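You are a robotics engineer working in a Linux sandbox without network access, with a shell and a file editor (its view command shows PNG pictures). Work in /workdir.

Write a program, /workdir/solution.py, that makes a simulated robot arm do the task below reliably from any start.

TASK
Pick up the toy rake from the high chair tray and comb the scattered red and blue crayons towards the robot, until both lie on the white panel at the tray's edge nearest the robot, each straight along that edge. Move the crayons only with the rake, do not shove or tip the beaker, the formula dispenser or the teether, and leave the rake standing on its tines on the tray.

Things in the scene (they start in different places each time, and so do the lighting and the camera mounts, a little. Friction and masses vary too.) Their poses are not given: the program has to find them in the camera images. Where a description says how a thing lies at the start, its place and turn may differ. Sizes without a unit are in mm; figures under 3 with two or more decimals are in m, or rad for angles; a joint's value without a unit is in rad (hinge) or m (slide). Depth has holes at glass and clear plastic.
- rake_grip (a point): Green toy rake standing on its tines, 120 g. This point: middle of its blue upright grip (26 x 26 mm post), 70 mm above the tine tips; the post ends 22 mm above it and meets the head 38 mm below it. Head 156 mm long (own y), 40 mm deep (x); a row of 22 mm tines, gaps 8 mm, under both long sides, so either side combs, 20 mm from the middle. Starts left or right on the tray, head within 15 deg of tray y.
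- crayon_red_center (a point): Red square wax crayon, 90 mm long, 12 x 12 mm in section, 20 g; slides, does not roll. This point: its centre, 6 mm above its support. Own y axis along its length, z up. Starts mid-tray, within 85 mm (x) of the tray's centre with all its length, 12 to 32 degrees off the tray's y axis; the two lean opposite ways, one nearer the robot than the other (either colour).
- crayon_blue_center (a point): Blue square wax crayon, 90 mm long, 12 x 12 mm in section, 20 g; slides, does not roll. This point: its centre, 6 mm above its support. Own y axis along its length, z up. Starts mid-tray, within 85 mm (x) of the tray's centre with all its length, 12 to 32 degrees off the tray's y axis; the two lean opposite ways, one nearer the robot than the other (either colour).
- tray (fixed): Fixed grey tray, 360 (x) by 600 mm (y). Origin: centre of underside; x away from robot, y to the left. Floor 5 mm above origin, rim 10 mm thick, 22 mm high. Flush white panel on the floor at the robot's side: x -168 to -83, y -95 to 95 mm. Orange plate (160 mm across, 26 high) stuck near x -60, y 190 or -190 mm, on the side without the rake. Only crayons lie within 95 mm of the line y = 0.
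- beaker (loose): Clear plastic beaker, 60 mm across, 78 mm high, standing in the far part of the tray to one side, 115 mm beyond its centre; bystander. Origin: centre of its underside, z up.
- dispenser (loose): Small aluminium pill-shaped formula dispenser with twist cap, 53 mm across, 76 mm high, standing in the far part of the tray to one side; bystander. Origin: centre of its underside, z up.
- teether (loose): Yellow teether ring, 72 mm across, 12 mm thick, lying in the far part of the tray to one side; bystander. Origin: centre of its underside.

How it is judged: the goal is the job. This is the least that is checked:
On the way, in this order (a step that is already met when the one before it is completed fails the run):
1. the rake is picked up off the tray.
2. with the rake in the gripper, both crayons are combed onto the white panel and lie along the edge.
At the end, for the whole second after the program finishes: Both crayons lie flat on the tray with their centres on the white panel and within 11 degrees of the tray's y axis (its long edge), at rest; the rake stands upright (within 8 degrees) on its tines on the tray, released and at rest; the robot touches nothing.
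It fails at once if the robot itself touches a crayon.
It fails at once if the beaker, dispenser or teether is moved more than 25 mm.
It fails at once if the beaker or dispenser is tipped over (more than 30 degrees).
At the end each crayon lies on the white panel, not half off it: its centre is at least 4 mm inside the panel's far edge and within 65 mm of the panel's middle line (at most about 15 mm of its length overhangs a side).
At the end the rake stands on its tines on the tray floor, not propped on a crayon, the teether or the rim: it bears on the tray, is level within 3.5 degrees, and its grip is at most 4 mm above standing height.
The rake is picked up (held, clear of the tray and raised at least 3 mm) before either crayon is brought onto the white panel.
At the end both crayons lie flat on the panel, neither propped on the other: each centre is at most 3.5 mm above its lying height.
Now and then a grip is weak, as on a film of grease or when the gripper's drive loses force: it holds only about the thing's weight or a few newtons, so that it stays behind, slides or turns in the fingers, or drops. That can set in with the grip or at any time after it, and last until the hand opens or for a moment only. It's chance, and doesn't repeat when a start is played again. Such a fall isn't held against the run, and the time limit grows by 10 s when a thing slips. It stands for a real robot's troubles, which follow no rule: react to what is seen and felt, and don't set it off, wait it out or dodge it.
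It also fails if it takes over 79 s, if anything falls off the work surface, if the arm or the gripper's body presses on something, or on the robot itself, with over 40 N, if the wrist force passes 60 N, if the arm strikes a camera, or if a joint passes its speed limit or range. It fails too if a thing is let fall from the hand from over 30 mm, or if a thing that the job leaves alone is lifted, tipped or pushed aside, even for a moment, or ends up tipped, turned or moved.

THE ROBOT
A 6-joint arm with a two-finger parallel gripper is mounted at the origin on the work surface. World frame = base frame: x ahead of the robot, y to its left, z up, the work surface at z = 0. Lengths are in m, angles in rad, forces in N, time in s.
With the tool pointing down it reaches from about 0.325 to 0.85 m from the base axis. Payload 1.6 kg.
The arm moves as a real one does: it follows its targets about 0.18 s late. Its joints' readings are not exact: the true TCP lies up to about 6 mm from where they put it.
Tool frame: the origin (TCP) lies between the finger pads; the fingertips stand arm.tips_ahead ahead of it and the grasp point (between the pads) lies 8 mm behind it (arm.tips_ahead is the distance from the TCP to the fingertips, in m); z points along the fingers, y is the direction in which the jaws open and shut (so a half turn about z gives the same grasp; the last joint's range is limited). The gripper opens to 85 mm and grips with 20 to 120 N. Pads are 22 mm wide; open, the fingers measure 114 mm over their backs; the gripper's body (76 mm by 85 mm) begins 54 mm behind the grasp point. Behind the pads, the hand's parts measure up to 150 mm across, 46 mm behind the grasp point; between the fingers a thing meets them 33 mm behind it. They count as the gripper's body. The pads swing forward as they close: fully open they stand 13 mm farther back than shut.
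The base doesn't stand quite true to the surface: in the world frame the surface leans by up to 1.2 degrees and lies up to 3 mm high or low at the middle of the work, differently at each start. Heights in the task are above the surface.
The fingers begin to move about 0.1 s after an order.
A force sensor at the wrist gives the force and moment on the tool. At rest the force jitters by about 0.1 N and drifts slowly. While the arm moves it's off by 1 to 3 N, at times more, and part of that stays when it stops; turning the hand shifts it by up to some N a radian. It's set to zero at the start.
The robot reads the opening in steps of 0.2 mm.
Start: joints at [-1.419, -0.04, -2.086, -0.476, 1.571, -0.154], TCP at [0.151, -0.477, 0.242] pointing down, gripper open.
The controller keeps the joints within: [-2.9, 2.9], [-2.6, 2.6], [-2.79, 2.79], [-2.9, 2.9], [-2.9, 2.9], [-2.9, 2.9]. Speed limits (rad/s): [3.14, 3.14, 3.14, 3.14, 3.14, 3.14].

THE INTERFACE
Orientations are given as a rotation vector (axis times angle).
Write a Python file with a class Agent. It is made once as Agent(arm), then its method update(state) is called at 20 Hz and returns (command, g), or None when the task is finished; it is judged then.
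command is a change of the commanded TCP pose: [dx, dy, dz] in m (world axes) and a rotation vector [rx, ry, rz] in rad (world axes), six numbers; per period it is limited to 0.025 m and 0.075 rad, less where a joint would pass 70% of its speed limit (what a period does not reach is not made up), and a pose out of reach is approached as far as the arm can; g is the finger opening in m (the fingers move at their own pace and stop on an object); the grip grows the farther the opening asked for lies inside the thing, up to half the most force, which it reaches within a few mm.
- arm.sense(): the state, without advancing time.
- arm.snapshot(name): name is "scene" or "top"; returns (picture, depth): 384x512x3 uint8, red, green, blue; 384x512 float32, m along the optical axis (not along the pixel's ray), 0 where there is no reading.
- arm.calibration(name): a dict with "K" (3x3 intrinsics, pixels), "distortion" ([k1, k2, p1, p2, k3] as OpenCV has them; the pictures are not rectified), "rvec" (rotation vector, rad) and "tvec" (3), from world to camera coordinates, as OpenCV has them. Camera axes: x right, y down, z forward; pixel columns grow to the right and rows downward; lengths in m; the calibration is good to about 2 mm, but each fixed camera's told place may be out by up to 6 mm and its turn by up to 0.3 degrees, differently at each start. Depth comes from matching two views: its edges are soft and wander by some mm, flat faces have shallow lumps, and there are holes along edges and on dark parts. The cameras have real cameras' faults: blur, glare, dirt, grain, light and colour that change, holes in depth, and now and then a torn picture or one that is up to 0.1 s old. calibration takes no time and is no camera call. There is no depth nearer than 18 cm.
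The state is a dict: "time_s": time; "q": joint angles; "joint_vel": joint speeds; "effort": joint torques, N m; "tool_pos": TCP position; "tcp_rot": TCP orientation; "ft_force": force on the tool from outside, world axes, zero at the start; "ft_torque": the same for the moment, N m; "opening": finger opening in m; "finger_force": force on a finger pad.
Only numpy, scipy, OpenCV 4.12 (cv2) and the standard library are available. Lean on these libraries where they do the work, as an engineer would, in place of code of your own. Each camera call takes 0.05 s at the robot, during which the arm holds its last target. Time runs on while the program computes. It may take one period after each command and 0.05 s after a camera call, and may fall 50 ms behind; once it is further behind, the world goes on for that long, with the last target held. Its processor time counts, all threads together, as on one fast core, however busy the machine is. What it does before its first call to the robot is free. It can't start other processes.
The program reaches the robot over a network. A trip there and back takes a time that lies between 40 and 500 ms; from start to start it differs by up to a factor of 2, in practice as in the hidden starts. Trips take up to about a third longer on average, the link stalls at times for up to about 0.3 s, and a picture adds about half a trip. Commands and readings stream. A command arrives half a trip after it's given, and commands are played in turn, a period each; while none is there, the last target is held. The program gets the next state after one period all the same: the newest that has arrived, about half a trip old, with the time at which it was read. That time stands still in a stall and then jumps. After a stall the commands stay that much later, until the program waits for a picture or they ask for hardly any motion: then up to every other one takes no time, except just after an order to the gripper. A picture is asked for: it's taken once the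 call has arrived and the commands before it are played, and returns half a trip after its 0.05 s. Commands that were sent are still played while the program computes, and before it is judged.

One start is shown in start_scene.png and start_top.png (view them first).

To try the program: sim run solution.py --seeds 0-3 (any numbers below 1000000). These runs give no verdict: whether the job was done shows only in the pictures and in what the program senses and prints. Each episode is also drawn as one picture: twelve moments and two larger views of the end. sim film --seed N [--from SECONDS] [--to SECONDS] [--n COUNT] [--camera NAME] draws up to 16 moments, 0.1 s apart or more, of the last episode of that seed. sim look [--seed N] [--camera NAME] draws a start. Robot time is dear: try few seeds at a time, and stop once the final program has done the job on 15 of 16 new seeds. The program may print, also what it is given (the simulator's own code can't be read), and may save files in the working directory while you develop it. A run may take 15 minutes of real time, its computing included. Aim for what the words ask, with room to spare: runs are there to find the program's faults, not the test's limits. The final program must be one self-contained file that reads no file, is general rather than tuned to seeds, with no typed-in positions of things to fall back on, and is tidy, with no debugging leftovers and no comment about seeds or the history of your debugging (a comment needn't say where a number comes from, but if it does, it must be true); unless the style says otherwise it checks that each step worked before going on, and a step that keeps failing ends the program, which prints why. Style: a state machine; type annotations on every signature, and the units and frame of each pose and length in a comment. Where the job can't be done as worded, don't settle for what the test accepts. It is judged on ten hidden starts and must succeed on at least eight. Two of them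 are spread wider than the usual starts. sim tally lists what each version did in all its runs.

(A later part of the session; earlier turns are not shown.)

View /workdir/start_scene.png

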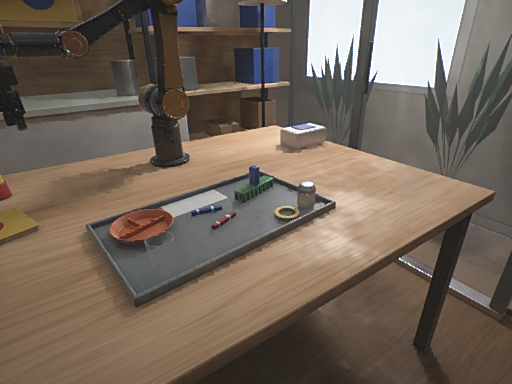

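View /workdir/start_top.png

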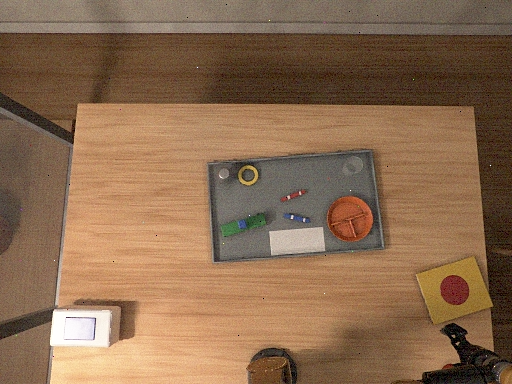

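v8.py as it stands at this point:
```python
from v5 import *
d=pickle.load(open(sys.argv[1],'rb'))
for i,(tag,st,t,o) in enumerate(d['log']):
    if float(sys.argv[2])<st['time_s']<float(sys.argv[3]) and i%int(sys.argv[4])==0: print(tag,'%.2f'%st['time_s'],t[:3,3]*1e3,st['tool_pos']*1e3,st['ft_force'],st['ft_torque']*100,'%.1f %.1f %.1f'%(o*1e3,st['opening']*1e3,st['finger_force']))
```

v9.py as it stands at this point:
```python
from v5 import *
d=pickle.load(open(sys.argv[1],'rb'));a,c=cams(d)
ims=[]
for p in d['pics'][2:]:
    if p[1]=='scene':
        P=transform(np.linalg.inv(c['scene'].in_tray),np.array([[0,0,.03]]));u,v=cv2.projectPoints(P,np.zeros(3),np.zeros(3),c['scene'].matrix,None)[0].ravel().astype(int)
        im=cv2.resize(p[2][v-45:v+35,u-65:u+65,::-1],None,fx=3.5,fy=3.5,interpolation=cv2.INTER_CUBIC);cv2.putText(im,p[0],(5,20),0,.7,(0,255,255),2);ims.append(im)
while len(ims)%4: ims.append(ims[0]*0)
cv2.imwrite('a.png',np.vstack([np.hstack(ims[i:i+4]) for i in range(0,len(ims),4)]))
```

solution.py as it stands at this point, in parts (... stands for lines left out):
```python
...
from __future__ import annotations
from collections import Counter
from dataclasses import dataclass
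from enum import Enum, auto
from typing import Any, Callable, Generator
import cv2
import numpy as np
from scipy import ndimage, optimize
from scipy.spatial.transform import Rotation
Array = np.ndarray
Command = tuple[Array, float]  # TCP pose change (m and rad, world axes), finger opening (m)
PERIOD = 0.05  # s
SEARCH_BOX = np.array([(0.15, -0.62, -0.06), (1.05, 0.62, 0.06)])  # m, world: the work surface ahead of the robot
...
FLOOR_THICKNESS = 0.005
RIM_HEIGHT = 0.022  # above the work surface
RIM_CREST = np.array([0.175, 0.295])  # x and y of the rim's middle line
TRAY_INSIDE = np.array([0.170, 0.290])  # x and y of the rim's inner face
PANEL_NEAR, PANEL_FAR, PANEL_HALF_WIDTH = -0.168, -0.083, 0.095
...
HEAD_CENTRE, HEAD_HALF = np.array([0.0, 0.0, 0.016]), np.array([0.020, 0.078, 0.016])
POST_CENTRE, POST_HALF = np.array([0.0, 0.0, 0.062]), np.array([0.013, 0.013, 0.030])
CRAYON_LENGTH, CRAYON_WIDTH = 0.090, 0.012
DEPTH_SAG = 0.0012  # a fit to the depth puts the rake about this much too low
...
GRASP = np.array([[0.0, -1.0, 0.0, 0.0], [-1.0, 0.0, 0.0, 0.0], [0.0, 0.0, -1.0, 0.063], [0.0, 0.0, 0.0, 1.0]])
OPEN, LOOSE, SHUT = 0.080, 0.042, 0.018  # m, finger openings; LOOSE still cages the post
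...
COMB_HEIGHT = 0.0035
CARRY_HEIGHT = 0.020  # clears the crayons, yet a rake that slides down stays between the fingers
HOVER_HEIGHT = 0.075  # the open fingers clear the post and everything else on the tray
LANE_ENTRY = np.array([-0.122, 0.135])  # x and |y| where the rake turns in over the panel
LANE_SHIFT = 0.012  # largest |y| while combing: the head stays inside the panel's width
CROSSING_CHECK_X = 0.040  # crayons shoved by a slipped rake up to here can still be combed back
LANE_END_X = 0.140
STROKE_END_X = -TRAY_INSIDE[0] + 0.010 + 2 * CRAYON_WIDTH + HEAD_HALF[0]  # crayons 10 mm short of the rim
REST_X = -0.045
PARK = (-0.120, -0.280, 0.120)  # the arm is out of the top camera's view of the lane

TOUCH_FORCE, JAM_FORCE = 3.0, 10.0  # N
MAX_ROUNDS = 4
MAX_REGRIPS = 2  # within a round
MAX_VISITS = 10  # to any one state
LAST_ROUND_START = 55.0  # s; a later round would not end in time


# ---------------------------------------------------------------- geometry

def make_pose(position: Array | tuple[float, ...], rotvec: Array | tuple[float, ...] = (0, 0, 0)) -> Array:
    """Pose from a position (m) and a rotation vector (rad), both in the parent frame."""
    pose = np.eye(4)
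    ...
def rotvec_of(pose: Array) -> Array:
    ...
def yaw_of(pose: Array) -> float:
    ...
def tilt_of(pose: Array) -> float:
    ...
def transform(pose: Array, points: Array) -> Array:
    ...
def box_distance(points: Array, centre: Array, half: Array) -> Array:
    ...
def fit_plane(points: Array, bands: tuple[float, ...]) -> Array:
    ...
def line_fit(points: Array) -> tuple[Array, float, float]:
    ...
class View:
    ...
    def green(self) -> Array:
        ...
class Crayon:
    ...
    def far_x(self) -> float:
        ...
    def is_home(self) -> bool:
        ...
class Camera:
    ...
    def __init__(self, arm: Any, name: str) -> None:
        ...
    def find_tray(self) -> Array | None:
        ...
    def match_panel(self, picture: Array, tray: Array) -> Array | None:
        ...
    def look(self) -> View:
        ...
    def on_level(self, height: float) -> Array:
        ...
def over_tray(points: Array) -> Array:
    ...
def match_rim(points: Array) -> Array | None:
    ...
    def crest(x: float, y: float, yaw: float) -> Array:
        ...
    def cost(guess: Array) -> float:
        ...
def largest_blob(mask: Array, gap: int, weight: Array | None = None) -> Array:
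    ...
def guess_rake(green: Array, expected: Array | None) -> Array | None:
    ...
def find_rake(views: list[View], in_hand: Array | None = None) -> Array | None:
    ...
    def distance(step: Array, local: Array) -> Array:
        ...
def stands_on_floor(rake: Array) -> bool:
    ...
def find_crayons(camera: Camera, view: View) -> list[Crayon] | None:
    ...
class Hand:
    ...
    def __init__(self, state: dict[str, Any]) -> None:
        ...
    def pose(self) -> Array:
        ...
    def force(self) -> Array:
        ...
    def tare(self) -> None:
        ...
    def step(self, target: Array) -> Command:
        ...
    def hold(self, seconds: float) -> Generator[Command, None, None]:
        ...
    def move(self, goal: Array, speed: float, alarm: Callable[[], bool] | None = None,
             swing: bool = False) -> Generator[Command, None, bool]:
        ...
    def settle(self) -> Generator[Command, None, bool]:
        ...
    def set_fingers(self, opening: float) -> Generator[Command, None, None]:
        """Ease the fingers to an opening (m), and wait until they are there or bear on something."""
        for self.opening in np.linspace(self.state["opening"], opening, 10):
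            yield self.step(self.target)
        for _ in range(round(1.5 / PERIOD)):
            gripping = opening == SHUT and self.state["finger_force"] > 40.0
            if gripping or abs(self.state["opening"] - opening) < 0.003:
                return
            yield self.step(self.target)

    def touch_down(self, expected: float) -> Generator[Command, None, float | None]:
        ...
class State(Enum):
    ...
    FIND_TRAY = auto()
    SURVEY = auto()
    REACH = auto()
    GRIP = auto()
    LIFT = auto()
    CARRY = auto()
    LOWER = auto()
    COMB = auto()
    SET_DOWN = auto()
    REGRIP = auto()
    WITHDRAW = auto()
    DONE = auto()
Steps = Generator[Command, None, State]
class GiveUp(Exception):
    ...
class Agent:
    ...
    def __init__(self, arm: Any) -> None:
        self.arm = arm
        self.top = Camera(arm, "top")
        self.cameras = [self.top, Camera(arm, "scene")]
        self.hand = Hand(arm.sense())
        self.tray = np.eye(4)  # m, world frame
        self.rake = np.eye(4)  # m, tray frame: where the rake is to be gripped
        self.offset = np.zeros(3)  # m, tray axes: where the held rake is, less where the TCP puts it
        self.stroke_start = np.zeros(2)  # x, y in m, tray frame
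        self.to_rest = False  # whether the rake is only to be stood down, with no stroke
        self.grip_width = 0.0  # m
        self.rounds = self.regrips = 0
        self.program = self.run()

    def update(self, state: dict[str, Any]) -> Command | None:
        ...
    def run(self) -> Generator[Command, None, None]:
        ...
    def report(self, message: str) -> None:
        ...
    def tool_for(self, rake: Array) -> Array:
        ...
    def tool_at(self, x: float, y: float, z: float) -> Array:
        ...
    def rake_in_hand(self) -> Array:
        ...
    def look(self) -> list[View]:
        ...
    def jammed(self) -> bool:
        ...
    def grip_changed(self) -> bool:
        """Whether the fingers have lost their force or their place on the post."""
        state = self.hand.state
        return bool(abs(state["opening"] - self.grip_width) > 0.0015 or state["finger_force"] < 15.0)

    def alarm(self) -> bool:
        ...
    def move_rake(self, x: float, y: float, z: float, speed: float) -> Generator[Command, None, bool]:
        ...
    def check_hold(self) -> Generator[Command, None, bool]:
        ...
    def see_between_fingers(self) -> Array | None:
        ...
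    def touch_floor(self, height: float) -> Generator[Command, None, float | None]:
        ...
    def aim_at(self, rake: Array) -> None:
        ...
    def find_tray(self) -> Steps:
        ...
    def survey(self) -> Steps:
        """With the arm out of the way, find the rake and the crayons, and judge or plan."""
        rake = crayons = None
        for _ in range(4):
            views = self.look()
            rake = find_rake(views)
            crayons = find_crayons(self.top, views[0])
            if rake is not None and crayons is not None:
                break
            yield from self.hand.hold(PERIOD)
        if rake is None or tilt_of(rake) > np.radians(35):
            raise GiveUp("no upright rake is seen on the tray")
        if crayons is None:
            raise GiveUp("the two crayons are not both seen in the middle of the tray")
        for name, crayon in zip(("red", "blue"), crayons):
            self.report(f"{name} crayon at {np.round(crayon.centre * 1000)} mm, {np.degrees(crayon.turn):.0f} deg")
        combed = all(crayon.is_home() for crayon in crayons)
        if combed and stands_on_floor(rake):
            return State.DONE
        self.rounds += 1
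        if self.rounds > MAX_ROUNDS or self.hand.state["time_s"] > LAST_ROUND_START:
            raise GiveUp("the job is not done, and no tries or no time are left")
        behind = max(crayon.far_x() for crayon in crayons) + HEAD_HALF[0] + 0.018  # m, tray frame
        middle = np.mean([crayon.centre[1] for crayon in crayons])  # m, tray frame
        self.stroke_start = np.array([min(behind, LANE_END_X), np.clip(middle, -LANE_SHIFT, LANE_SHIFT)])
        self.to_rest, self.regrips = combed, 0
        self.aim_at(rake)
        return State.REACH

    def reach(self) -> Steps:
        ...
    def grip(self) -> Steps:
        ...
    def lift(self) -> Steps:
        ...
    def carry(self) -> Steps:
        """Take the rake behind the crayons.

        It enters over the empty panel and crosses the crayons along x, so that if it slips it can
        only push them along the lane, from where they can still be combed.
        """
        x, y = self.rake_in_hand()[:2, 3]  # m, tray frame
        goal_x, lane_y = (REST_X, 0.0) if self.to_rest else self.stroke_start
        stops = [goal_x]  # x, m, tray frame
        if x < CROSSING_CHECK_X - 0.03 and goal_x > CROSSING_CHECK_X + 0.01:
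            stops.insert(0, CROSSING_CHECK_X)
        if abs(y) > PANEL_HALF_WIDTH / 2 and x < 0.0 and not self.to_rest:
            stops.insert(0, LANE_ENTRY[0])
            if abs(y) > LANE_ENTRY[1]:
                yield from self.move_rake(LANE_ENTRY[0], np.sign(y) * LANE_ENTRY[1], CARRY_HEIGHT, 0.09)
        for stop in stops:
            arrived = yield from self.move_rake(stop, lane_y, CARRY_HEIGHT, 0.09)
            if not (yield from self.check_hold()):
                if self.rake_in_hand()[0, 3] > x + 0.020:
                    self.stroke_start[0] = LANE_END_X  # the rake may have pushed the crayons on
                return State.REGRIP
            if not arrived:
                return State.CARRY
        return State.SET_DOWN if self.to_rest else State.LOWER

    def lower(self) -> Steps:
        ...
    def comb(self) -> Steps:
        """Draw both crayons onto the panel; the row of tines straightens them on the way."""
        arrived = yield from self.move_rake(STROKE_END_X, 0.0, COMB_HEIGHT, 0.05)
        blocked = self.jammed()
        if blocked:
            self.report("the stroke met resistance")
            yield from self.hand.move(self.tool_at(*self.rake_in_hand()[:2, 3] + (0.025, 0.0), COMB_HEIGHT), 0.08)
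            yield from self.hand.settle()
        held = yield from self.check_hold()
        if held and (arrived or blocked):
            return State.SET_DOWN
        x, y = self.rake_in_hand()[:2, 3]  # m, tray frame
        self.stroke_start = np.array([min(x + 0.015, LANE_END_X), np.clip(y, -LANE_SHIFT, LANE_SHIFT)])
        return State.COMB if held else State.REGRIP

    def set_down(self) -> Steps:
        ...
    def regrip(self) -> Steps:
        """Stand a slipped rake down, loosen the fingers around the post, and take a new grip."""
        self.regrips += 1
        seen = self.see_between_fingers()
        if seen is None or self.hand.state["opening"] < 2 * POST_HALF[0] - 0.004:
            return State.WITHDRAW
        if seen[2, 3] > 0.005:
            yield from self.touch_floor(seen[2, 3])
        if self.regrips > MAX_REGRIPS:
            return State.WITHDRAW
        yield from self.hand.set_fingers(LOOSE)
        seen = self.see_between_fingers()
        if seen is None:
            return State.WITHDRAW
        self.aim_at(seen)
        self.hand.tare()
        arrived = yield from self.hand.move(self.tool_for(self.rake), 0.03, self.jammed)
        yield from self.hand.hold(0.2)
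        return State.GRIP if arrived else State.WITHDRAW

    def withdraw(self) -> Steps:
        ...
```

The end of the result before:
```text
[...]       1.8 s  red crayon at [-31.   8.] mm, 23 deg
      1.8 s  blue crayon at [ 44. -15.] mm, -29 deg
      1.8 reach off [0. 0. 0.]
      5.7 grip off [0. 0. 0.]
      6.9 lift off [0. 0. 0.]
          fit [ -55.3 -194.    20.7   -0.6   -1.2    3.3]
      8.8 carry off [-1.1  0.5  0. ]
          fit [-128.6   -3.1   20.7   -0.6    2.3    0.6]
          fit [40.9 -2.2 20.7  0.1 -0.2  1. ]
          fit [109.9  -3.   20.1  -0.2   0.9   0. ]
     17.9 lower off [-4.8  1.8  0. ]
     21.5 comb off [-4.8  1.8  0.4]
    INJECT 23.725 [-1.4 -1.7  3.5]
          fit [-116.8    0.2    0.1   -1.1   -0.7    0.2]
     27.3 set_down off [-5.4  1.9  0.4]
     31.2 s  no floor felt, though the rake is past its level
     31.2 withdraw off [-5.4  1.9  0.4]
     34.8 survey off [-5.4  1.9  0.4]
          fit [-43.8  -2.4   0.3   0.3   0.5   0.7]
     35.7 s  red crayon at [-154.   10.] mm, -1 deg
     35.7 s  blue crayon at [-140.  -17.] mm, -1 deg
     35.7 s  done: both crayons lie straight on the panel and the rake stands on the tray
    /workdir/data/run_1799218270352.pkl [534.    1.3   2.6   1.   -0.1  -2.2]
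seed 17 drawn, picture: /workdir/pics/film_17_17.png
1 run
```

```bash
cd /workdir; python3 v8.py data/run_1799218344853.pkl 17 30 3; python3 v9.py data/run_1799218344853.pkl
```

View /workdir/a.png

```text
regrip 18.52 [ 593.2 -109.4   86.8] [ 593.  -109.3   90.5] [-0.6  0.2 -0.4] [ 0.1 10.2 -0.8] 18.0 25.4 59.0
regrip 18.67 [ 593.2 -109.4   83.8] [ 593.1 -109.3   90.5] [-0.5  0.2 -0.5] [ 0.4 10.5  0.4] 18.0 25.4 59.0
regrip 18.78 [ 593.2 -109.4   83.2] [ 593.1 -108.9   90.1] [-1.   0.   1.1] [ 4.8 17.5 -0.8] 18.0 25.4 59.0
regrip 18.95 [ 593.2 -109.4   83.2] [ 594.2 -107.2   88.5] [-2.3  2.7  5.7] [28.4 58.6 -8.6] 18.0 25.4 59.0
regrip 19.08 [ 593.2 -109.4   83.5] [ 595.5 -107.8   88.1] [-6.3  3.2 19.1] [ 46.1 167.1 -15.2] 18.0 25.4 59.0
regrip 19.27 [ 593.2 -109.4   86.8] [ 596.5 -108.2   87.9] [-7.9  4.2 25.2] [ 61.2 215.  -14.7] 18.0 25.4 59.0
regrip 19.44 [ 593.2 -109.4   88.1] [ 596.7 -108.3   87.9] [-7.7  4.  25.7] [ 58.7 205.8 -18.9] 25.4 25.4 59.0
regrip 19.58 [ 593.2 -109.4   88.1] [ 596.7 -108.3   87.9] [-7.8  4.  25.4] [ 60.3 208.3 -17.5] 30.9 25.4 59.0
regrip 19.73 [ 593.2 -109.4   88.1] [ 596.2 -108.1   88. ] [-3.1  1.9 16. ] [23.8 85.8 -6.7] 36.5 26.4 14.6
regrip 19.88 [ 593.2 -109.4   88.1] [ 595.3 -107.7   88.1] [-0.9  1.   8.7] [12.9 19.8 -4.7] 42.0 26.2 4.5
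regrip 20.03 [ 593.2 -109.4   88.1] [ 594.1 -108.3   87.1] [ 0.3  0.3 -0.2] [ 3.2 -2.7 -0.7] 42.0 30.8 0.0
regrip 20.18 [ 593.2 -109.4   88.1] [ 593.4 -109.6   87.2] [ 0.1  0.1 -0.2] [-1.3 -5.3 -1.1] 42.0 36.1 0.2
regrip 21.27 [ 594.2 -109.4   86.7] [ 593.1 -109.3   87.9] [-0.1 -0.2  0.1] [-0.6 -0.4  1.4] 42.0 42.0 0.1
regrip 21.45 [ 597.6 -109.5   82.2] [ 593.1 -109.3   87.8] [-0.3 -0.2  0.2] [-0.9 -0.3  1.1] 42.0 42.0 0.1
regrip 21.57 [ 599.6 -109.5   79.4] [ 593.1 -109.3   87.8] [-0.3 -0.1  0.2] [-0.6 -0.2  0. ] 42.0 42.0 0.1
regrip 21.73 [ 599.6 -109.5   79.4] [ 592.9 -109.5   87.2] [-0.2 -0.   0.9] [ 1.  -0.4 -0.3] 42.0 42.0 0.1
grip 21.83 [ 599.6 -109.5   79.4] [ 594.8 -109.9   85.6] [-0.8  0.3  0.5] [1.7 1.3 1.6] 39.4 42.0 0.1
grip 22.02 [ 599.6 -109.5   79.4] [ 598.4 -109.2   80.9] [-0.5 -0.3 -0.3] [ 2.9 -5.5  0.3] 31.3 42.0 0.1
grip 22.18 [ 599.6 -109.5   79.4] [ 599.5 -107.9   79.5] [-0.3  0.3  0.5] [ 6.9 -7.1  1.3] 23.3 42.0 0.1
grip 22.34 [ 599.6 -109.5   79.4] [ 599.6 -108.7   79.3] [-0.3  0.1  0.4] [ 6.5 -6.4  0.4] 18.0 39.5 0.1
grip 22.47 [ 599.6 -109.5   79.4] [ 599.3 -109.9   79.1] [-0.9 -0.6 -0.2] [ 5.6 -3.3  1.8] 18.0 32.7 0.0
grip 22.64 [ 599.6 -109.5   79.4] [ 599.4 -110.1   79.2] [-1.   0.5  1.2] [6.6 5.1 2.2] 18.0 26.4 56.2
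lift 22.78 [ 599.4 -109.8   79.9] [ 599.3 -110.1   79.2] [-0.7  0.4  1. ] [5.8 2.4 2.1] 18.0 26.4 56.2
lift 22.93 [ 597.1 -112.1   85.1] [ 599.4 -110.1   79.2] [-0.7 -0.4  0.3] [-4.1 -2.3  2.6] 18.0 26.4 56.2
lift 23.10 [ 594.8 -114.5   90.3] [ 599.4 -110.    79.2] [-0.4 -0.6 -0.1] [-4.9 -8.3  1.9] 18.0 26.4 56.3
lift 23.23 [ 594.5 -114.7   90.8] [ 599.5 -109.9   79.3] [-0.8 -0.5 -0.8] [-0.8  1.3  0.1] 18.0 26.4 56.4
lift 23.40 [ 594.5 -114.7   90.8] [ 598.5 -108.5   81.5] [ 0.2 -0.8 -0.4] [ 2.8 -3.9  0.6] 18.0 26.4 56.5
regrip 23.55 [ 594.5 -114.7   89.8] [ 595.7 -112.9   86.7] [-0.9 -0.2 -1.5] [5.6 0.2 1.1] 18.0 26.4 56.3
regrip 26.51 [ 594.5 -114.7   86.8] [ 594.4 -114.7   90.6] [-0.6  0.2 -1.3] [2.9 1.2 1. ] 18.0 26.4 56.5
regrip 26.66 [ 594.5 -114.7   83.8] [ 594.4 -114.7   90.6] [-0.5 -0.1 -1.4] [2.2 1.  1. ] 18.0 26.4 56.5
regrip 26.81 [ 594.5 -114.7   82.8] [ 594.4 -114.7   90.6] [-0.  -0.1 -1.1] [2.5 0.9 2. ] 18.0 26.4 56.5
regrip 26.95 [ 594.5 -114.7   82.8] [ 594.9 -114.8   90.4] [-0.3 -0.2 -0.8] [2.2 1.2 0.7] 18.0 26.4 56.5
regrip 27.11 [ 594.5 -114.7   80.6] [ 594.7 -114.8   86.6] [-0.5  0.4 -0.3] [ 2.9 -0.1  1. ] 18.0 26.4 56.8
regrip 27.24 [ 594.5 -114.7   80. ] [ 595.1 -114.3   84.6] [-0.4  0.4  2.4] [-3.4  0.1  1.6] 18.0 26.4 57.8
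regrip 27.37 [ 594.5 -114.7   79.6] [ 595.2 -113.8   83.8] [-0.7  1.   3.5] [-4.2  2.5  2.3] 18.0 26.4 58.1
regrip 27.54 [ 594.5 -114.7   79.6] [ 595.3 -114.    82.6] [-0.   2.4  6.2] [ 2.6 -3.3  2.8] 18.0 26.4 58.4
regrip 27.70 [ 594.5 -114.7   80.2] [ 595.2 -115.1   81.7] [-0.6  1.3  7.6] [-40.4  -2.2   1.2] 18.0 25.6 57.4
regrip 27.83 [ 594.5 -114.7   81.7] [ 595.5 -115.1   81.6] [-1.2  3.9 10.4] [-2.5 20.7 -4.2] 18.0 25.6 58.2
regrip 27.99 [ 594.5 -114.7   81.9] [ 595.6 -115.1   81.4] [-1.5  3.8 10.7] [-1.7 24.7 -6.4] 27.4 25.6 58.6
regrip 28.16 [ 594.5 -114.7   81.9] [ 595.6 -115.1   81.4] [-1.4  4.  10.5] [-0.8 25.3 -6.3] 32.9 25.6 58.6
regrip 28.31 [ 594.5 -114.7   81.9] [ 595.4 -115.2   81.5] [-0.4  3.5 10.6] [-11.5  -2.3   2. ] 38.4 25.6 57.6
regrip 28.43 [ 594.5 -114.7   81.9] [ 594.8 -115.1   81.1] [-0.8  0.   1. ] [-3.1  9.  -1.1] 42.0 26.7 6.9
regrip 28.56 [ 594.5 -114.7   81.9] [ 593.8 -115.6   80.2] [-0.8  0.  -0. ] [1.3 2.1 2. ] 42.0 30.9 0.0
regrip 28.75 [ 594.5 -114.7   81.9] [ 593.7 -115.6   80.4] [-0.3  0.2  0.3] [0.7 1.6 2.7] 42.0 38.0 0.0
regrip 29.87 [ 594.6 -115.3   80.5] [ 594.2 -114.5   81.4] [-0.5 -0.1  0.1] [2.3 3.6 1. ] 42.0 42.0 0.0
```

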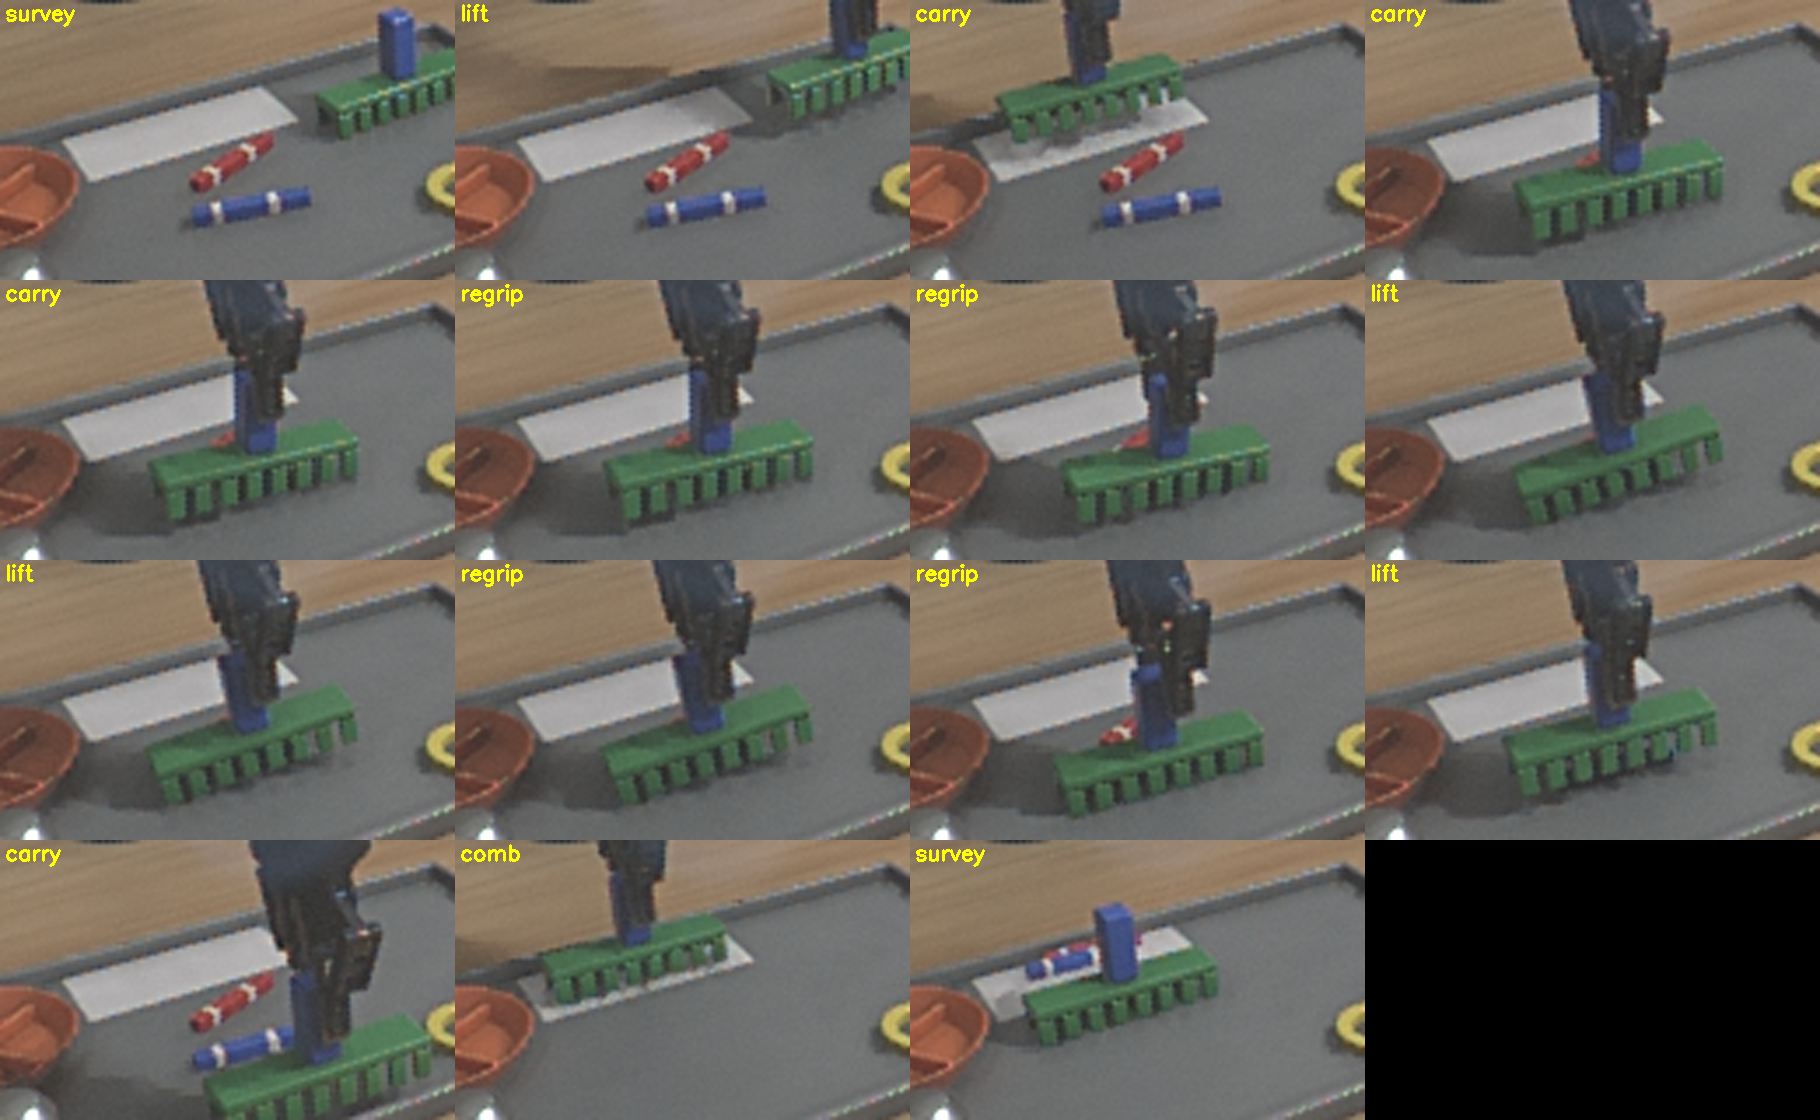

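```bash
cd /workdir; python3 - <<'E'
s=open('solution.py').read()
def rep(a,b):
    global s
    assert a in s,a
    s=s.replace(a,b)
rep('''        if seen[2, 3] > 0.005:
            yield from self.touch_floor(seen[2, 3])
''','''        if seen[2, 3] > 0.005:  # there may be a crayon under it, so feel from that level on
            yield from self.touch_floor(max(seen[2, 3] - CRAYON_WIDTH, 0.0))
''')
a=s.index("        if crayons is None:\n            raise");b=s.index("        self.aim_at(rake)\n")
s=s[:a]+'''        if crayons is not None:
            for name, crayon in zip(("red", "blue"), crayons):
                self.report(f"{name} crayon at {np.round(crayon.centre * 1000)} mm, {np.degrees(crayon.turn):.0f} deg")
            behind = max(crayon.far_x() for crayon in crayons) + HEAD_HALF[0] + 0.018  # m, tray frame
            middle = np.mean([crayon.centre[1] for crayon in crayons])  # m, tray frame
            self.stroke_start = np.array([min(behind, LANE_END_X), np.clip(middle, -LANE_SHIFT, LANE_SHIFT)])
        elif abs(rake[1, 3]) < PANEL_HALF_WIDTH + HEAD_HALF[1] / 2:
            self.report("the rake may hide a crayon: the whole lane needs combing")
            self.stroke_start = np.array([LANE_END_X, 0.0])
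        else:
            raise GiveUp("the two crayons are not both seen in the middle of the tray")
        combed = crayons is not None and all(crayon.is_home() for crayon in crayons)
        if combed and stands_on_floor(rake):
            return State.DONE
        self.rounds += 1
        needed = ROUND_TIME + (self.stroke_start[0] - STROKE_END_X) * (1 / COMB_SPEED + 1 / CARRY_SPEED)  # s
        if self.rounds > MAX_ROUNDS or self.hand.state["time_s"] + needed > self.time_limit:
            raise GiveUp("the job is not seen to be done, and no tries or no time are left")
        self.to_rest, self.regrips = combed, 0
'''+s[b:]
rep("LAST_ROUND_START = 55.0  # s; a later round would not end in time\n","TIME_LIMIT, SLIP_ALLOWANCE = 79.0, 10.0  # s\nROUND_TIME = 20.0  # s that a round takes besides crossing the lane and combing\n")
rep("TOUCH_FORCE, JAM_FORCE = 3.0, 10.0  # N\n","CARRY_SPEED, COMB_SPEED = 0.09, 0.05  # m/s, means\nTOUCH_FORCE, JAM_FORCE = 3.0, 10.0  # N at the wrist\nFIRM_GRIP = 30.0  # N on a pad\n")
rep("CARRY_HEIGHT, 0.09)","CARRY_HEIGHT, CARRY_SPEED)")
rep("COMB_HEIGHT, 0.05)","COMB_HEIGHT, COMB_SPEED)")
rep('["finger_force"] > 40.0','["finger_force"] > FIRM_GRIP')
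rep('["finger_force"] < 15.0','["finger_force"] < FIRM_GRIP')
rep("        self.rounds = self.regrips = 0\n","        self.rounds = self.regrips = 0\n        self.time_limit = TIME_LIMIT  # s\n")
rep("        self.regrips += 1\n","        self.regrips += 1\n        self.time_limit = TIME_LIMIT + SLIP_ALLOWANCE\n")
open('solution.py','w').write(s)
E
sed -n '1,62p;330,800p' solution.py; awk 'length>120' solution.py
```

```text
"""Comb two crayons onto the white panel of a high chair tray with a toy rake.

Lengths are in m, angles in rad, forces in N, times in s. A pose is a 4x4 matrix.
Frames:
  world  the robot's base frame.
  tray   origin at the centre of the tray's floor (its upper face), x away from the
         robot, y to the left, z along the floor's normal.
  rake   origin in the middle of the tine tips, y along the head, z up the post.
  tool   origin at the TCP, z along the fingers, y across the jaws.
"""
from __future__ import annotations

from collections import Counter
from dataclasses import dataclass
from enum import Enum, auto
from typing import Any, Callable, Generator

import cv2
import numpy as np
from scipy import ndimage, optimize
from scipy.spatial.transform import Rotation

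Array = np.ndarray
Command = tuple[Array, float]  # TCP pose change (m and rad, world axes), finger opening (m)

PERIOD = 0.05  # s
SEARCH_BOX = np.array([(0.15, -0.62, -0.06), (1.05, 0.62, 0.06)])  # m, world: the work surface ahead of the robot

# Tray (m, tray frame).
FLOOR_THICKNESS = 0.005
RIM_HEIGHT = 0.022  # above the work surface
RIM_CREST = np.array([0.175, 0.295])  # x and y of the rim's middle line
TRAY_INSIDE = np.array([0.170, 0.290])  # x and y of the rim's inner face
PANEL_NEAR, PANEL_FAR, PANEL_HALF_WIDTH = -0.168, -0.083, 0.095

# Rake (m, rake frame) and crayons (m).
HEAD_CENTRE, HEAD_HALF = np.array([0.0, 0.0, 0.016]), np.array([0.020, 0.078, 0.016])
POST_CENTRE, POST_HALF = np.array([0.0, 0.0, 0.062]), np.array([0.013, 0.013, 0.030])
CRAYON_LENGTH, CRAYON_WIDTH = 0.090, 0.012
DEPTH_SAG = 0.0012  # a fit to the depth puts the rake about this much too low

# The tool's pose in the rake frame (m). The jaws close along the combing direction,
# so the pads push the rake by their shape and not by friction.
GRASP = np.array([[0.0, -1.0, 0.0, 0.0], [-1.0, 0.0, 0.0, 0.0], [0.0, 0.0, -1.0, 0.063], [0.0, 0.0, 0.0, 1.0]])
OPEN, LOOSE, SHUT = 0.080, 0.042, 0.018  # m, finger openings; LOOSE still cages the post

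# Places of the rake frame's origin (m, tray frame).
COMB_HEIGHT = 0.0035
CARRY_HEIGHT = 0.020  # clears the crayons, yet a rake that slides down stays between the fingers
HOVER_HEIGHT = 0.075  # the open fingers clear the post and everything else on the tray
LANE_ENTRY = np.array([-0.122, 0.135])  # x and |y| where the rake turns in over the panel
LANE_SHIFT = 0.012  # largest |y| while combing: the head stays inside the panel's width
CROSSING_CHECK_X = 0.040  # crayons shoved by a slipped rake up to here can still be combed back
LANE_END_X = 0.140
STROKE_END_X = -TRAY_INSIDE[0] + 0.010 + 2 * CRAYON_WIDTH + HEAD_HALF[0]  # crayons 10 mm short of the rim
REST_X = -0.045
PARK = (-0.120, -0.280, 0.120)  # the arm is out of the top camera's view of the lane

CARRY_SPEED, COMB_SPEED = 0.09, 0.05  # m/s, means
TOUCH_FORCE, JAM_FORCE = 3.0, 10.0  # N at the wrist
FIRM_GRIP = 30.0  # N on a pad
MAX_ROUNDS = 4
    red, green, blue = np.moveaxis(view.colour, -1, 0)
    place = camera.on_level(CRAYON_WIDTH)  # m, tray frame
    height = cv2.medianBlur(np.nan_to_num(view.points[..., 2], nan=CRAYON_WIDTH).astype(np.float32), 3)  # m
    low = ~ndimage.binary_dilation(height > 0.030, iterations=2) & (ndimage.maximum_filter(height, 3) > 0.005)
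    lane = low & (np.abs(place[..., 0]) < TRAY_INSIDE[0]) & (np.abs(place[..., 1]) < PANEL_HALF_WIDTH + 0.008)
    crayons = []
    for strength in (red / np.maximum(green, blue), blue / np.maximum(red, green)):
        vivid = np.partition(np.where(lane, strength, 1.0).ravel(), -20)[-20]
        body = largest_blob(lane & (strength > max(np.sqrt(vivid), 1.12)), 3, np.log(strength) ** 2)
        if body.sum() < 25:
            return None
        middle, turn, length = line_fit(place[body])
        if abs(length - CRAYON_LENGTH) > 0.020:
            return None
        crayons.append(Crayon(middle, turn, float(np.median(height[body]))))
    return crayons


# ---------------------------------------------------------------- motion

class Hand:
    """Streams TCP and finger commands. Each motion is a generator of one command a period."""

    def __init__(self, state: dict[str, Any]) -> None:
        self.state = state
        self.target = self.pose()  # commanded TCP pose, m, world frame
        self.opening = OPEN  # commanded, m
        self.force_zero = self.state["ft_force"]  # N, world axes

    def pose(self) -> Array:
        """The measured TCP pose (m, world frame)."""
        return make_pose(self.state["tool_pos"], self.state["tcp_rot"])

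    def force(self) -> Array:
        """Force on the tool (N, world axes) since the last tare."""
        return self.state["ft_force"] - self.force_zero

    def tare(self) -> None:
        """Take the present force as zero."""
        self.force_zero = self.state["ft_force"]

    def step(self, target: Array) -> Command:
        """The command that takes the TCP to a nearby pose (m, world frame)."""
        change = np.r_[target[:3, 3] - self.target[:3, 3], rotvec_of(target @ np.linalg.inv(self.target))]
        self.target = target
        return change, self.opening

    def hold(self, seconds: float) -> Generator[Command, None, None]:
        """Stay put."""
        for _ in range(round(seconds / PERIOD)):
            yield self.step(self.target)

    def move(self, goal: Array, speed: float, alarm: Callable[[], bool] | None = None,
             swing: bool = False) -> Generator[Command, None, bool]:
        """Go to a TCP pose (m, world frame) at a mean speed (m/s); False if the alarm stopped it.

        The path is a straight line or, with swing, an arc about the robot's base.
        """
        start = self.target
        turn = rotvec_of(goal @ np.linalg.inv(start))  # rad, world axes
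        ends = np.array([start[:3, 3], goal[:3, 3]])  # m, world frame
        radius, bearing = np.hypot(ends[:, 0], ends[:, 1]), np.arctan2(ends[:, 1], ends[:, 0])
        length = np.linalg.norm(ends[1] - ends[0])
        if swing:
            length = np.linalg.norm([np.ptp(radius), radius.max() * np.ptp(bearing), np.ptp(ends[:, 2])])
        count = int(np.ceil(max(length / speed, np.linalg.norm(turn) / 0.5, 0.3) / PERIOD))
        for phase in np.arange(1, count + 1) / count:
            if alarm is not None and alarm():
                return False
            share = phase * phase * (3 - 2 * phase)
            weights = np.array([1 - share, share])
            target = make_pose((0, 0, 0), turn * share) @ start
            target[:3, 3] = weights @ ends
            if swing:
                angle = weights @ bearing
                target[:2, 3] = (weights @ radius) * np.array([np.cos(angle), np.sin(angle)])
            yield self.step(target)
        return True

    def settle(self) -> Generator[Command, None, bool]:
        """After a move, wait until the arm has come to rest at its target; False if it does not."""
        for _ in range(round(2.0 / PERIOD)):
            near = np.linalg.norm(self.state["tool_pos"] - self.target[:3, 3]) < 0.008
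            if near and np.abs(self.state["joint_vel"]).max() < 0.012:
                return True
            yield self.step(self.target)
        return False

    def set_fingers(self, opening: float) -> Generator[Command, None, None]:
        """Ease the fingers to an opening (m), and wait until they are there or bear on something."""
        for self.opening in np.linspace(self.state["opening"], opening, 10):
            yield self.step(self.target)
        for _ in range(round(1.5 / PERIOD)):
            gripping = opening == SHUT and self.state["finger_force"] > FIRM_GRIP
            if gripping or abs(self.state["opening"] - opening) < 0.003:
                return
            yield self.step(self.target)

    def touch_down(self, expected: float) -> Generator[Command, None, float | None]:
        """Lower the hand until it bears on something, expected at a TCP height (m, world frame).

        Returns the TCP height (m, world frame) of the contact, or None if there was none. The
        target never leads the reading by much, which bounds the force whatever the link's delay.
        """
        for _ in range(round(8.0 / PERIOD)):
            height, reading = self.target[2, 3], self.state["tool_pos"][2]
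            if self.force()[2] > TOUCH_FORCE:
                yield from self.hold(0.25)
                if self.force()[2] > TOUCH_FORCE:
                    return float(self.state["tool_pos"][2])
            elif height < expected - 0.007 and reading < height + 0.002:
                break
            else:
                waiting = reading - height > 0.007 or height < expected - 0.007
                speed = 0.0 if waiting else 0.020 if height > expected + 0.004 else 0.004  # m/s
                yield self.step(make_pose((0.0, 0.0, -speed * PERIOD)) @ self.target)
        return None


# ---------------------------------------------------------------- the job

class State(Enum):
    """The steps of the job; each has a method of the same name that returns the next one."""

    FIND_TRAY = auto()
    SURVEY = auto()
    REACH = auto()
    GRIP = auto()
    LIFT = auto()
    CARRY = auto()
    LOWER = auto()
    COMB = auto()
    SET_DOWN = auto()
    REGRIP = auto()
    WITHDRAW = auto()
    DONE = auto()


Steps = Generator[Command, None, State]


class GiveUp(Exception):
    """A step keeps failing; the message says why."""


class Agent:
    """The state machine.

    One round is SURVEY, REACH, GRIP, LIFT, CARRY, LOWER, COMB, SET_DOWN, WITHDRAW, and the next
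    SURVEY judges it. A rake that slips goes through REGRIP and back to GRIP.
    """

    def __init__(self, arm: Any) -> None:
        self.arm = arm
        self.top = Camera(arm, "top")
        self.cameras = [self.top, Camera(arm, "scene")]
        self.hand = Hand(arm.sense())
        self.tray = np.eye(4)  # m, world frame
        self.rake = np.eye(4)  # m, tray frame: where the rake is to be gripped
        self.offset = np.zeros(3)  # m, tray axes: where the held rake is, less where the TCP puts it
        self.stroke_start = np.zeros(2)  # x, y in m, tray frame
        self.to_rest = False  # whether the rake is only to be stood down, with no stroke
        self.grip_width = 0.0  # m
        self.rounds = self.regrips = 0
        self.time_limit = TIME_LIMIT  # s
        self.program = self.run()

    def update(self, state: dict[str, Any]) -> Command | None:
        """The next command, or None when the program has ended."""
        self.hand.state = state
        return next(self.program, None)

    def run(self) -> Generator[Command, None, None]:
        """Play the states in turn."""
        state = State.FIND_TRAY
        visits: Counter[State] = Counter()
        try:
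            while state is not State.DONE:
                visits[state] += 1
                if visits[state] > MAX_VISITS:
                    raise GiveUp("this step keeps failing")
                state = yield from getattr(self, state.name.lower())()
            self.report("done: both crayons lie straight on the panel and the rake stands on the tray")
        except GiveUp as reason:
            self.report(f"stopped in {state.name}: {reason}")

    def report(self, message: str) -> None:
        """Print a message with the time."""
        print(f"{self.hand.state['time_s']:5.1f} s  {message}")

    # ------------------------------------------------------------ helpers

    def tool_for(self, rake: Array) -> Array:
        """The TCP pose (m, world frame) that holds the rake at a pose (m, tray frame)."""
        return self.tray @ make_pose(-self.offset) @ rake @ GRASP

    def tool_at(self, x: float, y: float, z: float) -> Array:
        """The TCP pose (m, world frame) that holds the rake level and square at a place (m, tray frame)."""
        return self.tool_for(make_pose((x, y, z)))

    def rake_in_hand(self) -> Array:
        """The pose (m, tray frame) that the rake has if it follows the commanded TCP."""
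        return make_pose(self.offset) @ np.linalg.inv(self.tray) @ self.hand.target @ np.linalg.inv(GRASP)

    def look(self) -> list[View]:
        """A view from each camera, the top one first."""
        views = [camera.look() for camera in self.cameras]
        self.hand.state = self.arm.sense()
        return views

    def jammed(self) -> bool:
        """Whether the wrist feels more than the job needs."""
        return bool(np.linalg.norm(self.hand.force()) > JAM_FORCE)

    def grip_changed(self) -> bool:
        """Whether the fingers have lost their force or their place on the post."""
        state = self.hand.state
        return bool(abs(state["opening"] - self.grip_width) > 0.0015 or state["finger_force"] < FIRM_GRIP)

    def alarm(self) -> bool:
        """Whether a move with the rake has to stop."""
        return self.jammed() or self.grip_changed()

    def move_rake(self, x: float, y: float, z: float, speed: float) -> Generator[Command, None, bool]:
        """Take the rake to a place (m, tray frame) at a mean speed (m/s); False if an alarm stopped it."""
        return (yield from self.hand.move(self.tool_at(x, y, z), speed, self.alarm))

    def check_hold(self) -> Generator[Command, None, bool]:
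        """Whether the rake is seen and felt to sit in the hand as gripped; refines the offset."""
        yield from self.hand.hold(0.35)
        expected = self.rake_in_hand()
        for _ in range(2):  # one bad picture is not a slip
            seen = find_rake(self.look(), expected)
            if self.alarm():
                self.report(f"grip feels wrong: opening {self.hand.state['opening'] * 1000:.1f} mm, fingers "
                            f"{self.hand.state['finger_force']:.0f} N, wrist {np.linalg.norm(self.hand.force()):.0f} N")
                return False
            if seen is None:
                continue
            shift = seen[:3, 3] - expected[:3, 3]  # m, tray axes
            roll = rotvec_of(np.linalg.inv(expected) @ seen)[0]  # rad, about the jaws' axis
            if abs(shift[2]) < 0.0045 and abs(shift[1]) < 0.010 and abs(roll) < np.radians(2.5):
                self.offset[:2] += 0.7 * shift[:2]
                self.hand.tare()
                return True
        self.report("rake not seen in the hand" if seen is None else
                    f"rake slipped: {np.round(shift * 1000)} mm, {np.degrees(roll):.0f} deg")
        return False

    def see_between_fingers(self) -> Array | None:
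        """The rake's pose (m, tray frame) if it is seen with its post between the fingers, else None."""
        expected = self.rake_in_hand()
        for _ in range(2):
            seen = find_rake(self.look(), expected)
            if seen is not None and tilt_of(seen) < np.radians(25):
                apart = (seen @ GRASP - expected @ GRASP)[:2, 3]  # m, tray axes
                if np.linalg.norm(apart) < POST_HALF[1] + 0.012:
                    return seen
        return None

    def touch_floor(self, height: float) -> Generator[Command, None, float | None]:
        """Lower the rake from a height (m, tray frame) until it bears on something, and take the load off.

        Returns how far (m) above the expected floor that was, or None if nothing was felt.
        """
        expected = self.hand.target[2, 3] - height  # m, world frame
        contact = yield from self.hand.touch_down(expected)
        if contact is None:
            return None
        yield from self.hand.move(make_pose((0.0, 0.0, contact - self.hand.target[2, 3])) @ self.hand.target, 0.03)
        return contact - expected

    def aim_at(self, rake: Array) -> None:
        """Choose the grip on a rake seen at a pose (m, tray frame); if it stands, its tilt is noise."""
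        post = transform(rake, np.array([0.0, 0.0, 2 * HEAD_HALF[2]]))  # m, tray frame: the post's foot
        level = make_pose((post[0], post[1], 0.0), (0.0, 0.0, yaw_of(rake)))  # m, tray frame
        self.rake = level if stands_on_floor(rake) else rake
        self.offset[1:] = 0.0  # the jaws centre the rake only in x

    # ------------------------------------------------------------ states

    def find_tray(self) -> Steps:
        """Register the cameras to the tray, and take the mean of what they say as its world pose."""
        found: dict[Camera, Array] = {}  # m, world frame
        for _ in range(4):
            for camera in self.cameras:
                if camera not in found and (tray := camera.find_tray()) is not None:
                    found[camera] = tray
            if len(found) == len(self.cameras):
                break
            yield from self.hand.hold(PERIOD)
        if self.top not in found:
            raise GiveUp("the top camera does not see the tray")
        self.cameras = [camera for camera in self.cameras if camera in found
                        and np.linalg.norm(found[camera][:3, 3] - found[self.top][:3, 3]) < 0.035]
        self.tray = make_pose(np.mean([found[camera][:3, 3] for camera in self.cameras], axis=0),
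                              np.mean([rotvec_of(found[camera]) for camera in self.cameras], axis=0))
        return State.SURVEY

    def survey(self) -> Steps:
        """With the arm out of the way, find the rake and the crayons, and judge or plan."""
        rake = crayons = None
        for _ in range(4):
            views = self.look()
            rake = find_rake(views)
            crayons = find_crayons(self.top, views[0])
            if rake is not None and crayons is not None:
                break
            yield from self.hand.hold(PERIOD)
        if rake is None or tilt_of(rake) > np.radians(35):
            raise GiveUp("no upright rake is seen on the tray")
        if crayons is not None:
            for name, crayon in zip(("red", "blue"), crayons):
                self.report(f"{name} crayon at {np.round(crayon.centre * 1000)} mm, {np.degrees(crayon.turn):.0f} deg")
            behind = max(crayon.far_x() for crayon in crayons) + HEAD_HALF[0] + 0.018  # m, tray frame
            middle = np.mean([crayon.centre[1] for crayon in crayons])  # m, tray frame
            self.stroke_start = np.array([min(behind, LANE_END_X), np.clip(middle, -LANE_SHIFT, LANE_SHIFT)])
        elif abs(rake[1, 3]) < PANEL_HALF_WIDTH + HEAD_HALF[1] / 2:
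            self.report("the rake may hide a crayon: the whole lane needs combing")
            self.stroke_start = np.array([LANE_END_X, 0.0])
        else:
            raise GiveUp("the two crayons are not both seen in the middle of the tray")
        combed = crayons is not None and all(crayon.is_home() for crayon in crayons)
        if combed and stands_on_floor(rake):
            return State.DONE
        self.rounds += 1
        needed = ROUND_TIME + (self.stroke_start[0] - STROKE_END_X) * (1 / COMB_SPEED + 1 / CARRY_SPEED)  # s
        if self.rounds > MAX_ROUNDS or self.hand.state["time_s"] + needed > self.time_limit:
            raise GiveUp("the job is not seen to be done, and no tries or no time are left")
        self.to_rest, self.regrips = combed, 0
        self.aim_at(rake)
        return State.REACH

    def reach(self) -> Steps:
        """Bring the open fingers down around the post."""
        above = self.tool_for(self.rake @ make_pose((0.0, 0.0, HOVER_HEIGHT)))
        yield from self.hand.move(above, 0.28, swing=True)
        yield from self.hand.settle()
        self.hand.target = self.hand.pose()  # from here on, targets are in the terms of the readings
        if np.linalg.norm(self.hand.target[:3, 3] - above[:3, 3]) > 0.015:
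            raise GiveUp("the arm does not get above the rake")
        self.hand.tare()
        if (yield from self.hand.move(self.tool_for(self.rake), 0.06, self.jammed)):
            yield from self.hand.hold(0.2)
            return State.GRIP
        self.report("the hand met something on its way down")
        return State.WITHDRAW

    def grip(self) -> Steps:
        """Close the fingers on the post."""
        yield from self.hand.set_fingers(SHUT)
        yield from self.hand.hold(0.2)
        self.grip_width = self.hand.state["opening"]
        if abs(self.grip_width - 2 * POST_HALF[0]) > 0.004:
            self.report(f"the fingers closed to {self.grip_width * 1000:.0f} mm, which is not the post")
            return State.WITHDRAW
        return State.LIFT

    def lift(self) -> Steps:
        """Raise the rake to carrying height and see that it came along."""
        x, y = self.rake[:2, 3]  # m, tray frame
        raised = make_pose((x, y, CARRY_HEIGHT), (0.0, 0.0, yaw_of(self.rake)))
        arrived = yield from self.hand.move(self.tool_for(raised), 0.035, self.grip_changed)
        if not (yield from self.check_hold()):
            return State.REGRIP
        return State.CARRY if arrived else State.LIFT

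    def carry(self) -> Steps:
        """Take the rake behind the crayons.

        It enters over the empty panel and crosses the crayons along x, so that if it slips it can
        only push them along the lane, from where they can still be combed.
        """
        x, y = self.rake_in_hand()[:2, 3]  # m, tray frame
        goal_x, lane_y = (REST_X, 0.0) if self.to_rest else self.stroke_start
        stops = [goal_x]  # x, m, tray frame
        if x < CROSSING_CHECK_X - 0.03 and goal_x > CROSSING_CHECK_X + 0.01:
            stops.insert(0, CROSSING_CHECK_X)
        if abs(y) > PANEL_HALF_WIDTH / 2 and x < 0.0 and not self.to_rest:
            stops.insert(0, LANE_ENTRY[0])
            if abs(y) > LANE_ENTRY[1]:
                yield from self.move_rake(LANE_ENTRY[0], np.sign(y) * LANE_ENTRY[1], CARRY_HEIGHT, CARRY_SPEED)
        for stop in stops:
            arrived = yield from self.move_rake(stop, lane_y, CARRY_HEIGHT, CARRY_SPEED)
            if not (yield from self.check_hold()):
                if self.rake_in_hand()[0, 3] > x + 0.020:
                    self.stroke_start[0] = LANE_END_X  # the rake may have pushed the crayons on
                return State.REGRIP
            if not arrived:
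                return State.CARRY
        return State.SET_DOWN if self.to_rest else State.LOWER

    def lower(self) -> Steps:
        """Feel for the floor behind the crayons, and hold the tines just above it."""
        error = yield from self.touch_floor(CARRY_HEIGHT)
        if error is None:
            self.report("no floor felt: the rake gives way in the fingers")
            return State.REGRIP
        if error > 0.007:
            self.report(f"the rake bears {error * 1000:.0f} mm above the floor")
            yield from self.hand.move(self.tool_at(*self.stroke_start, CARRY_HEIGHT), 0.035)
            yield from self.hand.settle()
            self.to_rest = self.stroke_start[0] >= LANE_END_X  # no room left: stand the rake down and look
            self.stroke_start[0] = LANE_END_X
            return State.CARRY
        self.offset[2] -= error
        yield from self.hand.move(self.tool_at(*self.stroke_start, COMB_HEIGHT), 0.02)
        for _ in range(round(1.5 / PERIOD)):
            if self.hand.force()[2] < TOUCH_FORCE:
                break
            yield from self.hand.hold(PERIOD)
        return State.COMB

    def comb(self) -> Steps:
        """Draw both crayons onto the panel; the row of tines straightens them on the way."""
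        arrived = yield from self.move_rake(STROKE_END_X, 0.0, COMB_HEIGHT, COMB_SPEED)
        blocked = self.jammed()
        if blocked:
            self.report("the stroke met resistance")
            yield from self.hand.move(self.tool_at(*self.rake_in_hand()[:2, 3] + (0.025, 0.0), COMB_HEIGHT), 0.08)
            yield from self.hand.settle()
        held = yield from self.check_hold()
        if held and (arrived or blocked):
            return State.SET_DOWN
        x, y = self.rake_in_hand()[:2, 3]  # m, tray frame
        self.stroke_start = np.array([min(x + 0.015, LANE_END_X), np.clip(y, -LANE_SHIFT, LANE_SHIFT)])
        return State.COMB if held else State.REGRIP

    def set_down(self) -> Steps:
        """Back away from the crayons over the swept floor, and stand the rake there."""
        x, y, z = self.rake_in_hand()[:3, 3]  # m, tray frame
        if not (yield from self.move_rake(max(x, REST_X), y, z, 0.07)):
            if not (yield from self.check_hold()):
                self.to_rest = True
                return State.REGRIP
        yield from self.hand.hold(0.2)
        if (yield from self.touch_floor(z)) is None:
            self.report("no floor felt, though the rake is past its level")
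        return State.WITHDRAW

    def regrip(self) -> Steps:
        """Stand a slipped rake down, loosen the fingers around the post, and take a new grip."""
        self.regrips += 1
        self.time_limit = TIME_LIMIT + SLIP_ALLOWANCE
        seen = self.see_between_fingers()
        if seen is None or self.hand.state["opening"] < 2 * POST_HALF[0] - 0.004:
            return State.WITHDRAW
        if seen[2, 3] > 0.005:  # there may be a crayon under it, so feel from that level on
            yield from self.touch_floor(max(seen[2, 3] - CRAYON_WIDTH, 0.0))
        if self.regrips > MAX_REGRIPS:
            return State.WITHDRAW
        yield from self.hand.set_fingers(LOOSE)
        seen = self.see_between_fingers()
        if seen is None:
            return State.WITHDRAW
        self.aim_at(seen)
        self.hand.tare()
        arrived = yield from self.hand.move(self.tool_for(self.rake), 0.03, self.jammed)
        yield from self.hand.hold(0.2)
        return State.GRIP if arrived else State.WITHDRAW

    def withdraw(self) -> Steps:
        """Let go, rise clear of the post, and park beside the tray."""
        yield from self.hand.set_fingers(OPEN)
        if self.hand.state["opening"] < LOOSE:
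            raise GiveUp("the fingers do not open")
        x, y = self.rake_in_hand()[:2, 3]  # m, tray frame
        clear = make_pose((x, y, HOVER_HEIGHT + 0.015), (0.0, 0.0, yaw_of(self.rake_in_hand())))
        yield from self.hand.move(self.tool_for(clear), 0.10)
        yield from self.hand.move(self.tool_at(*PARK), 0.22, swing=True)
        yield from self.hand.hold(0.2)
```

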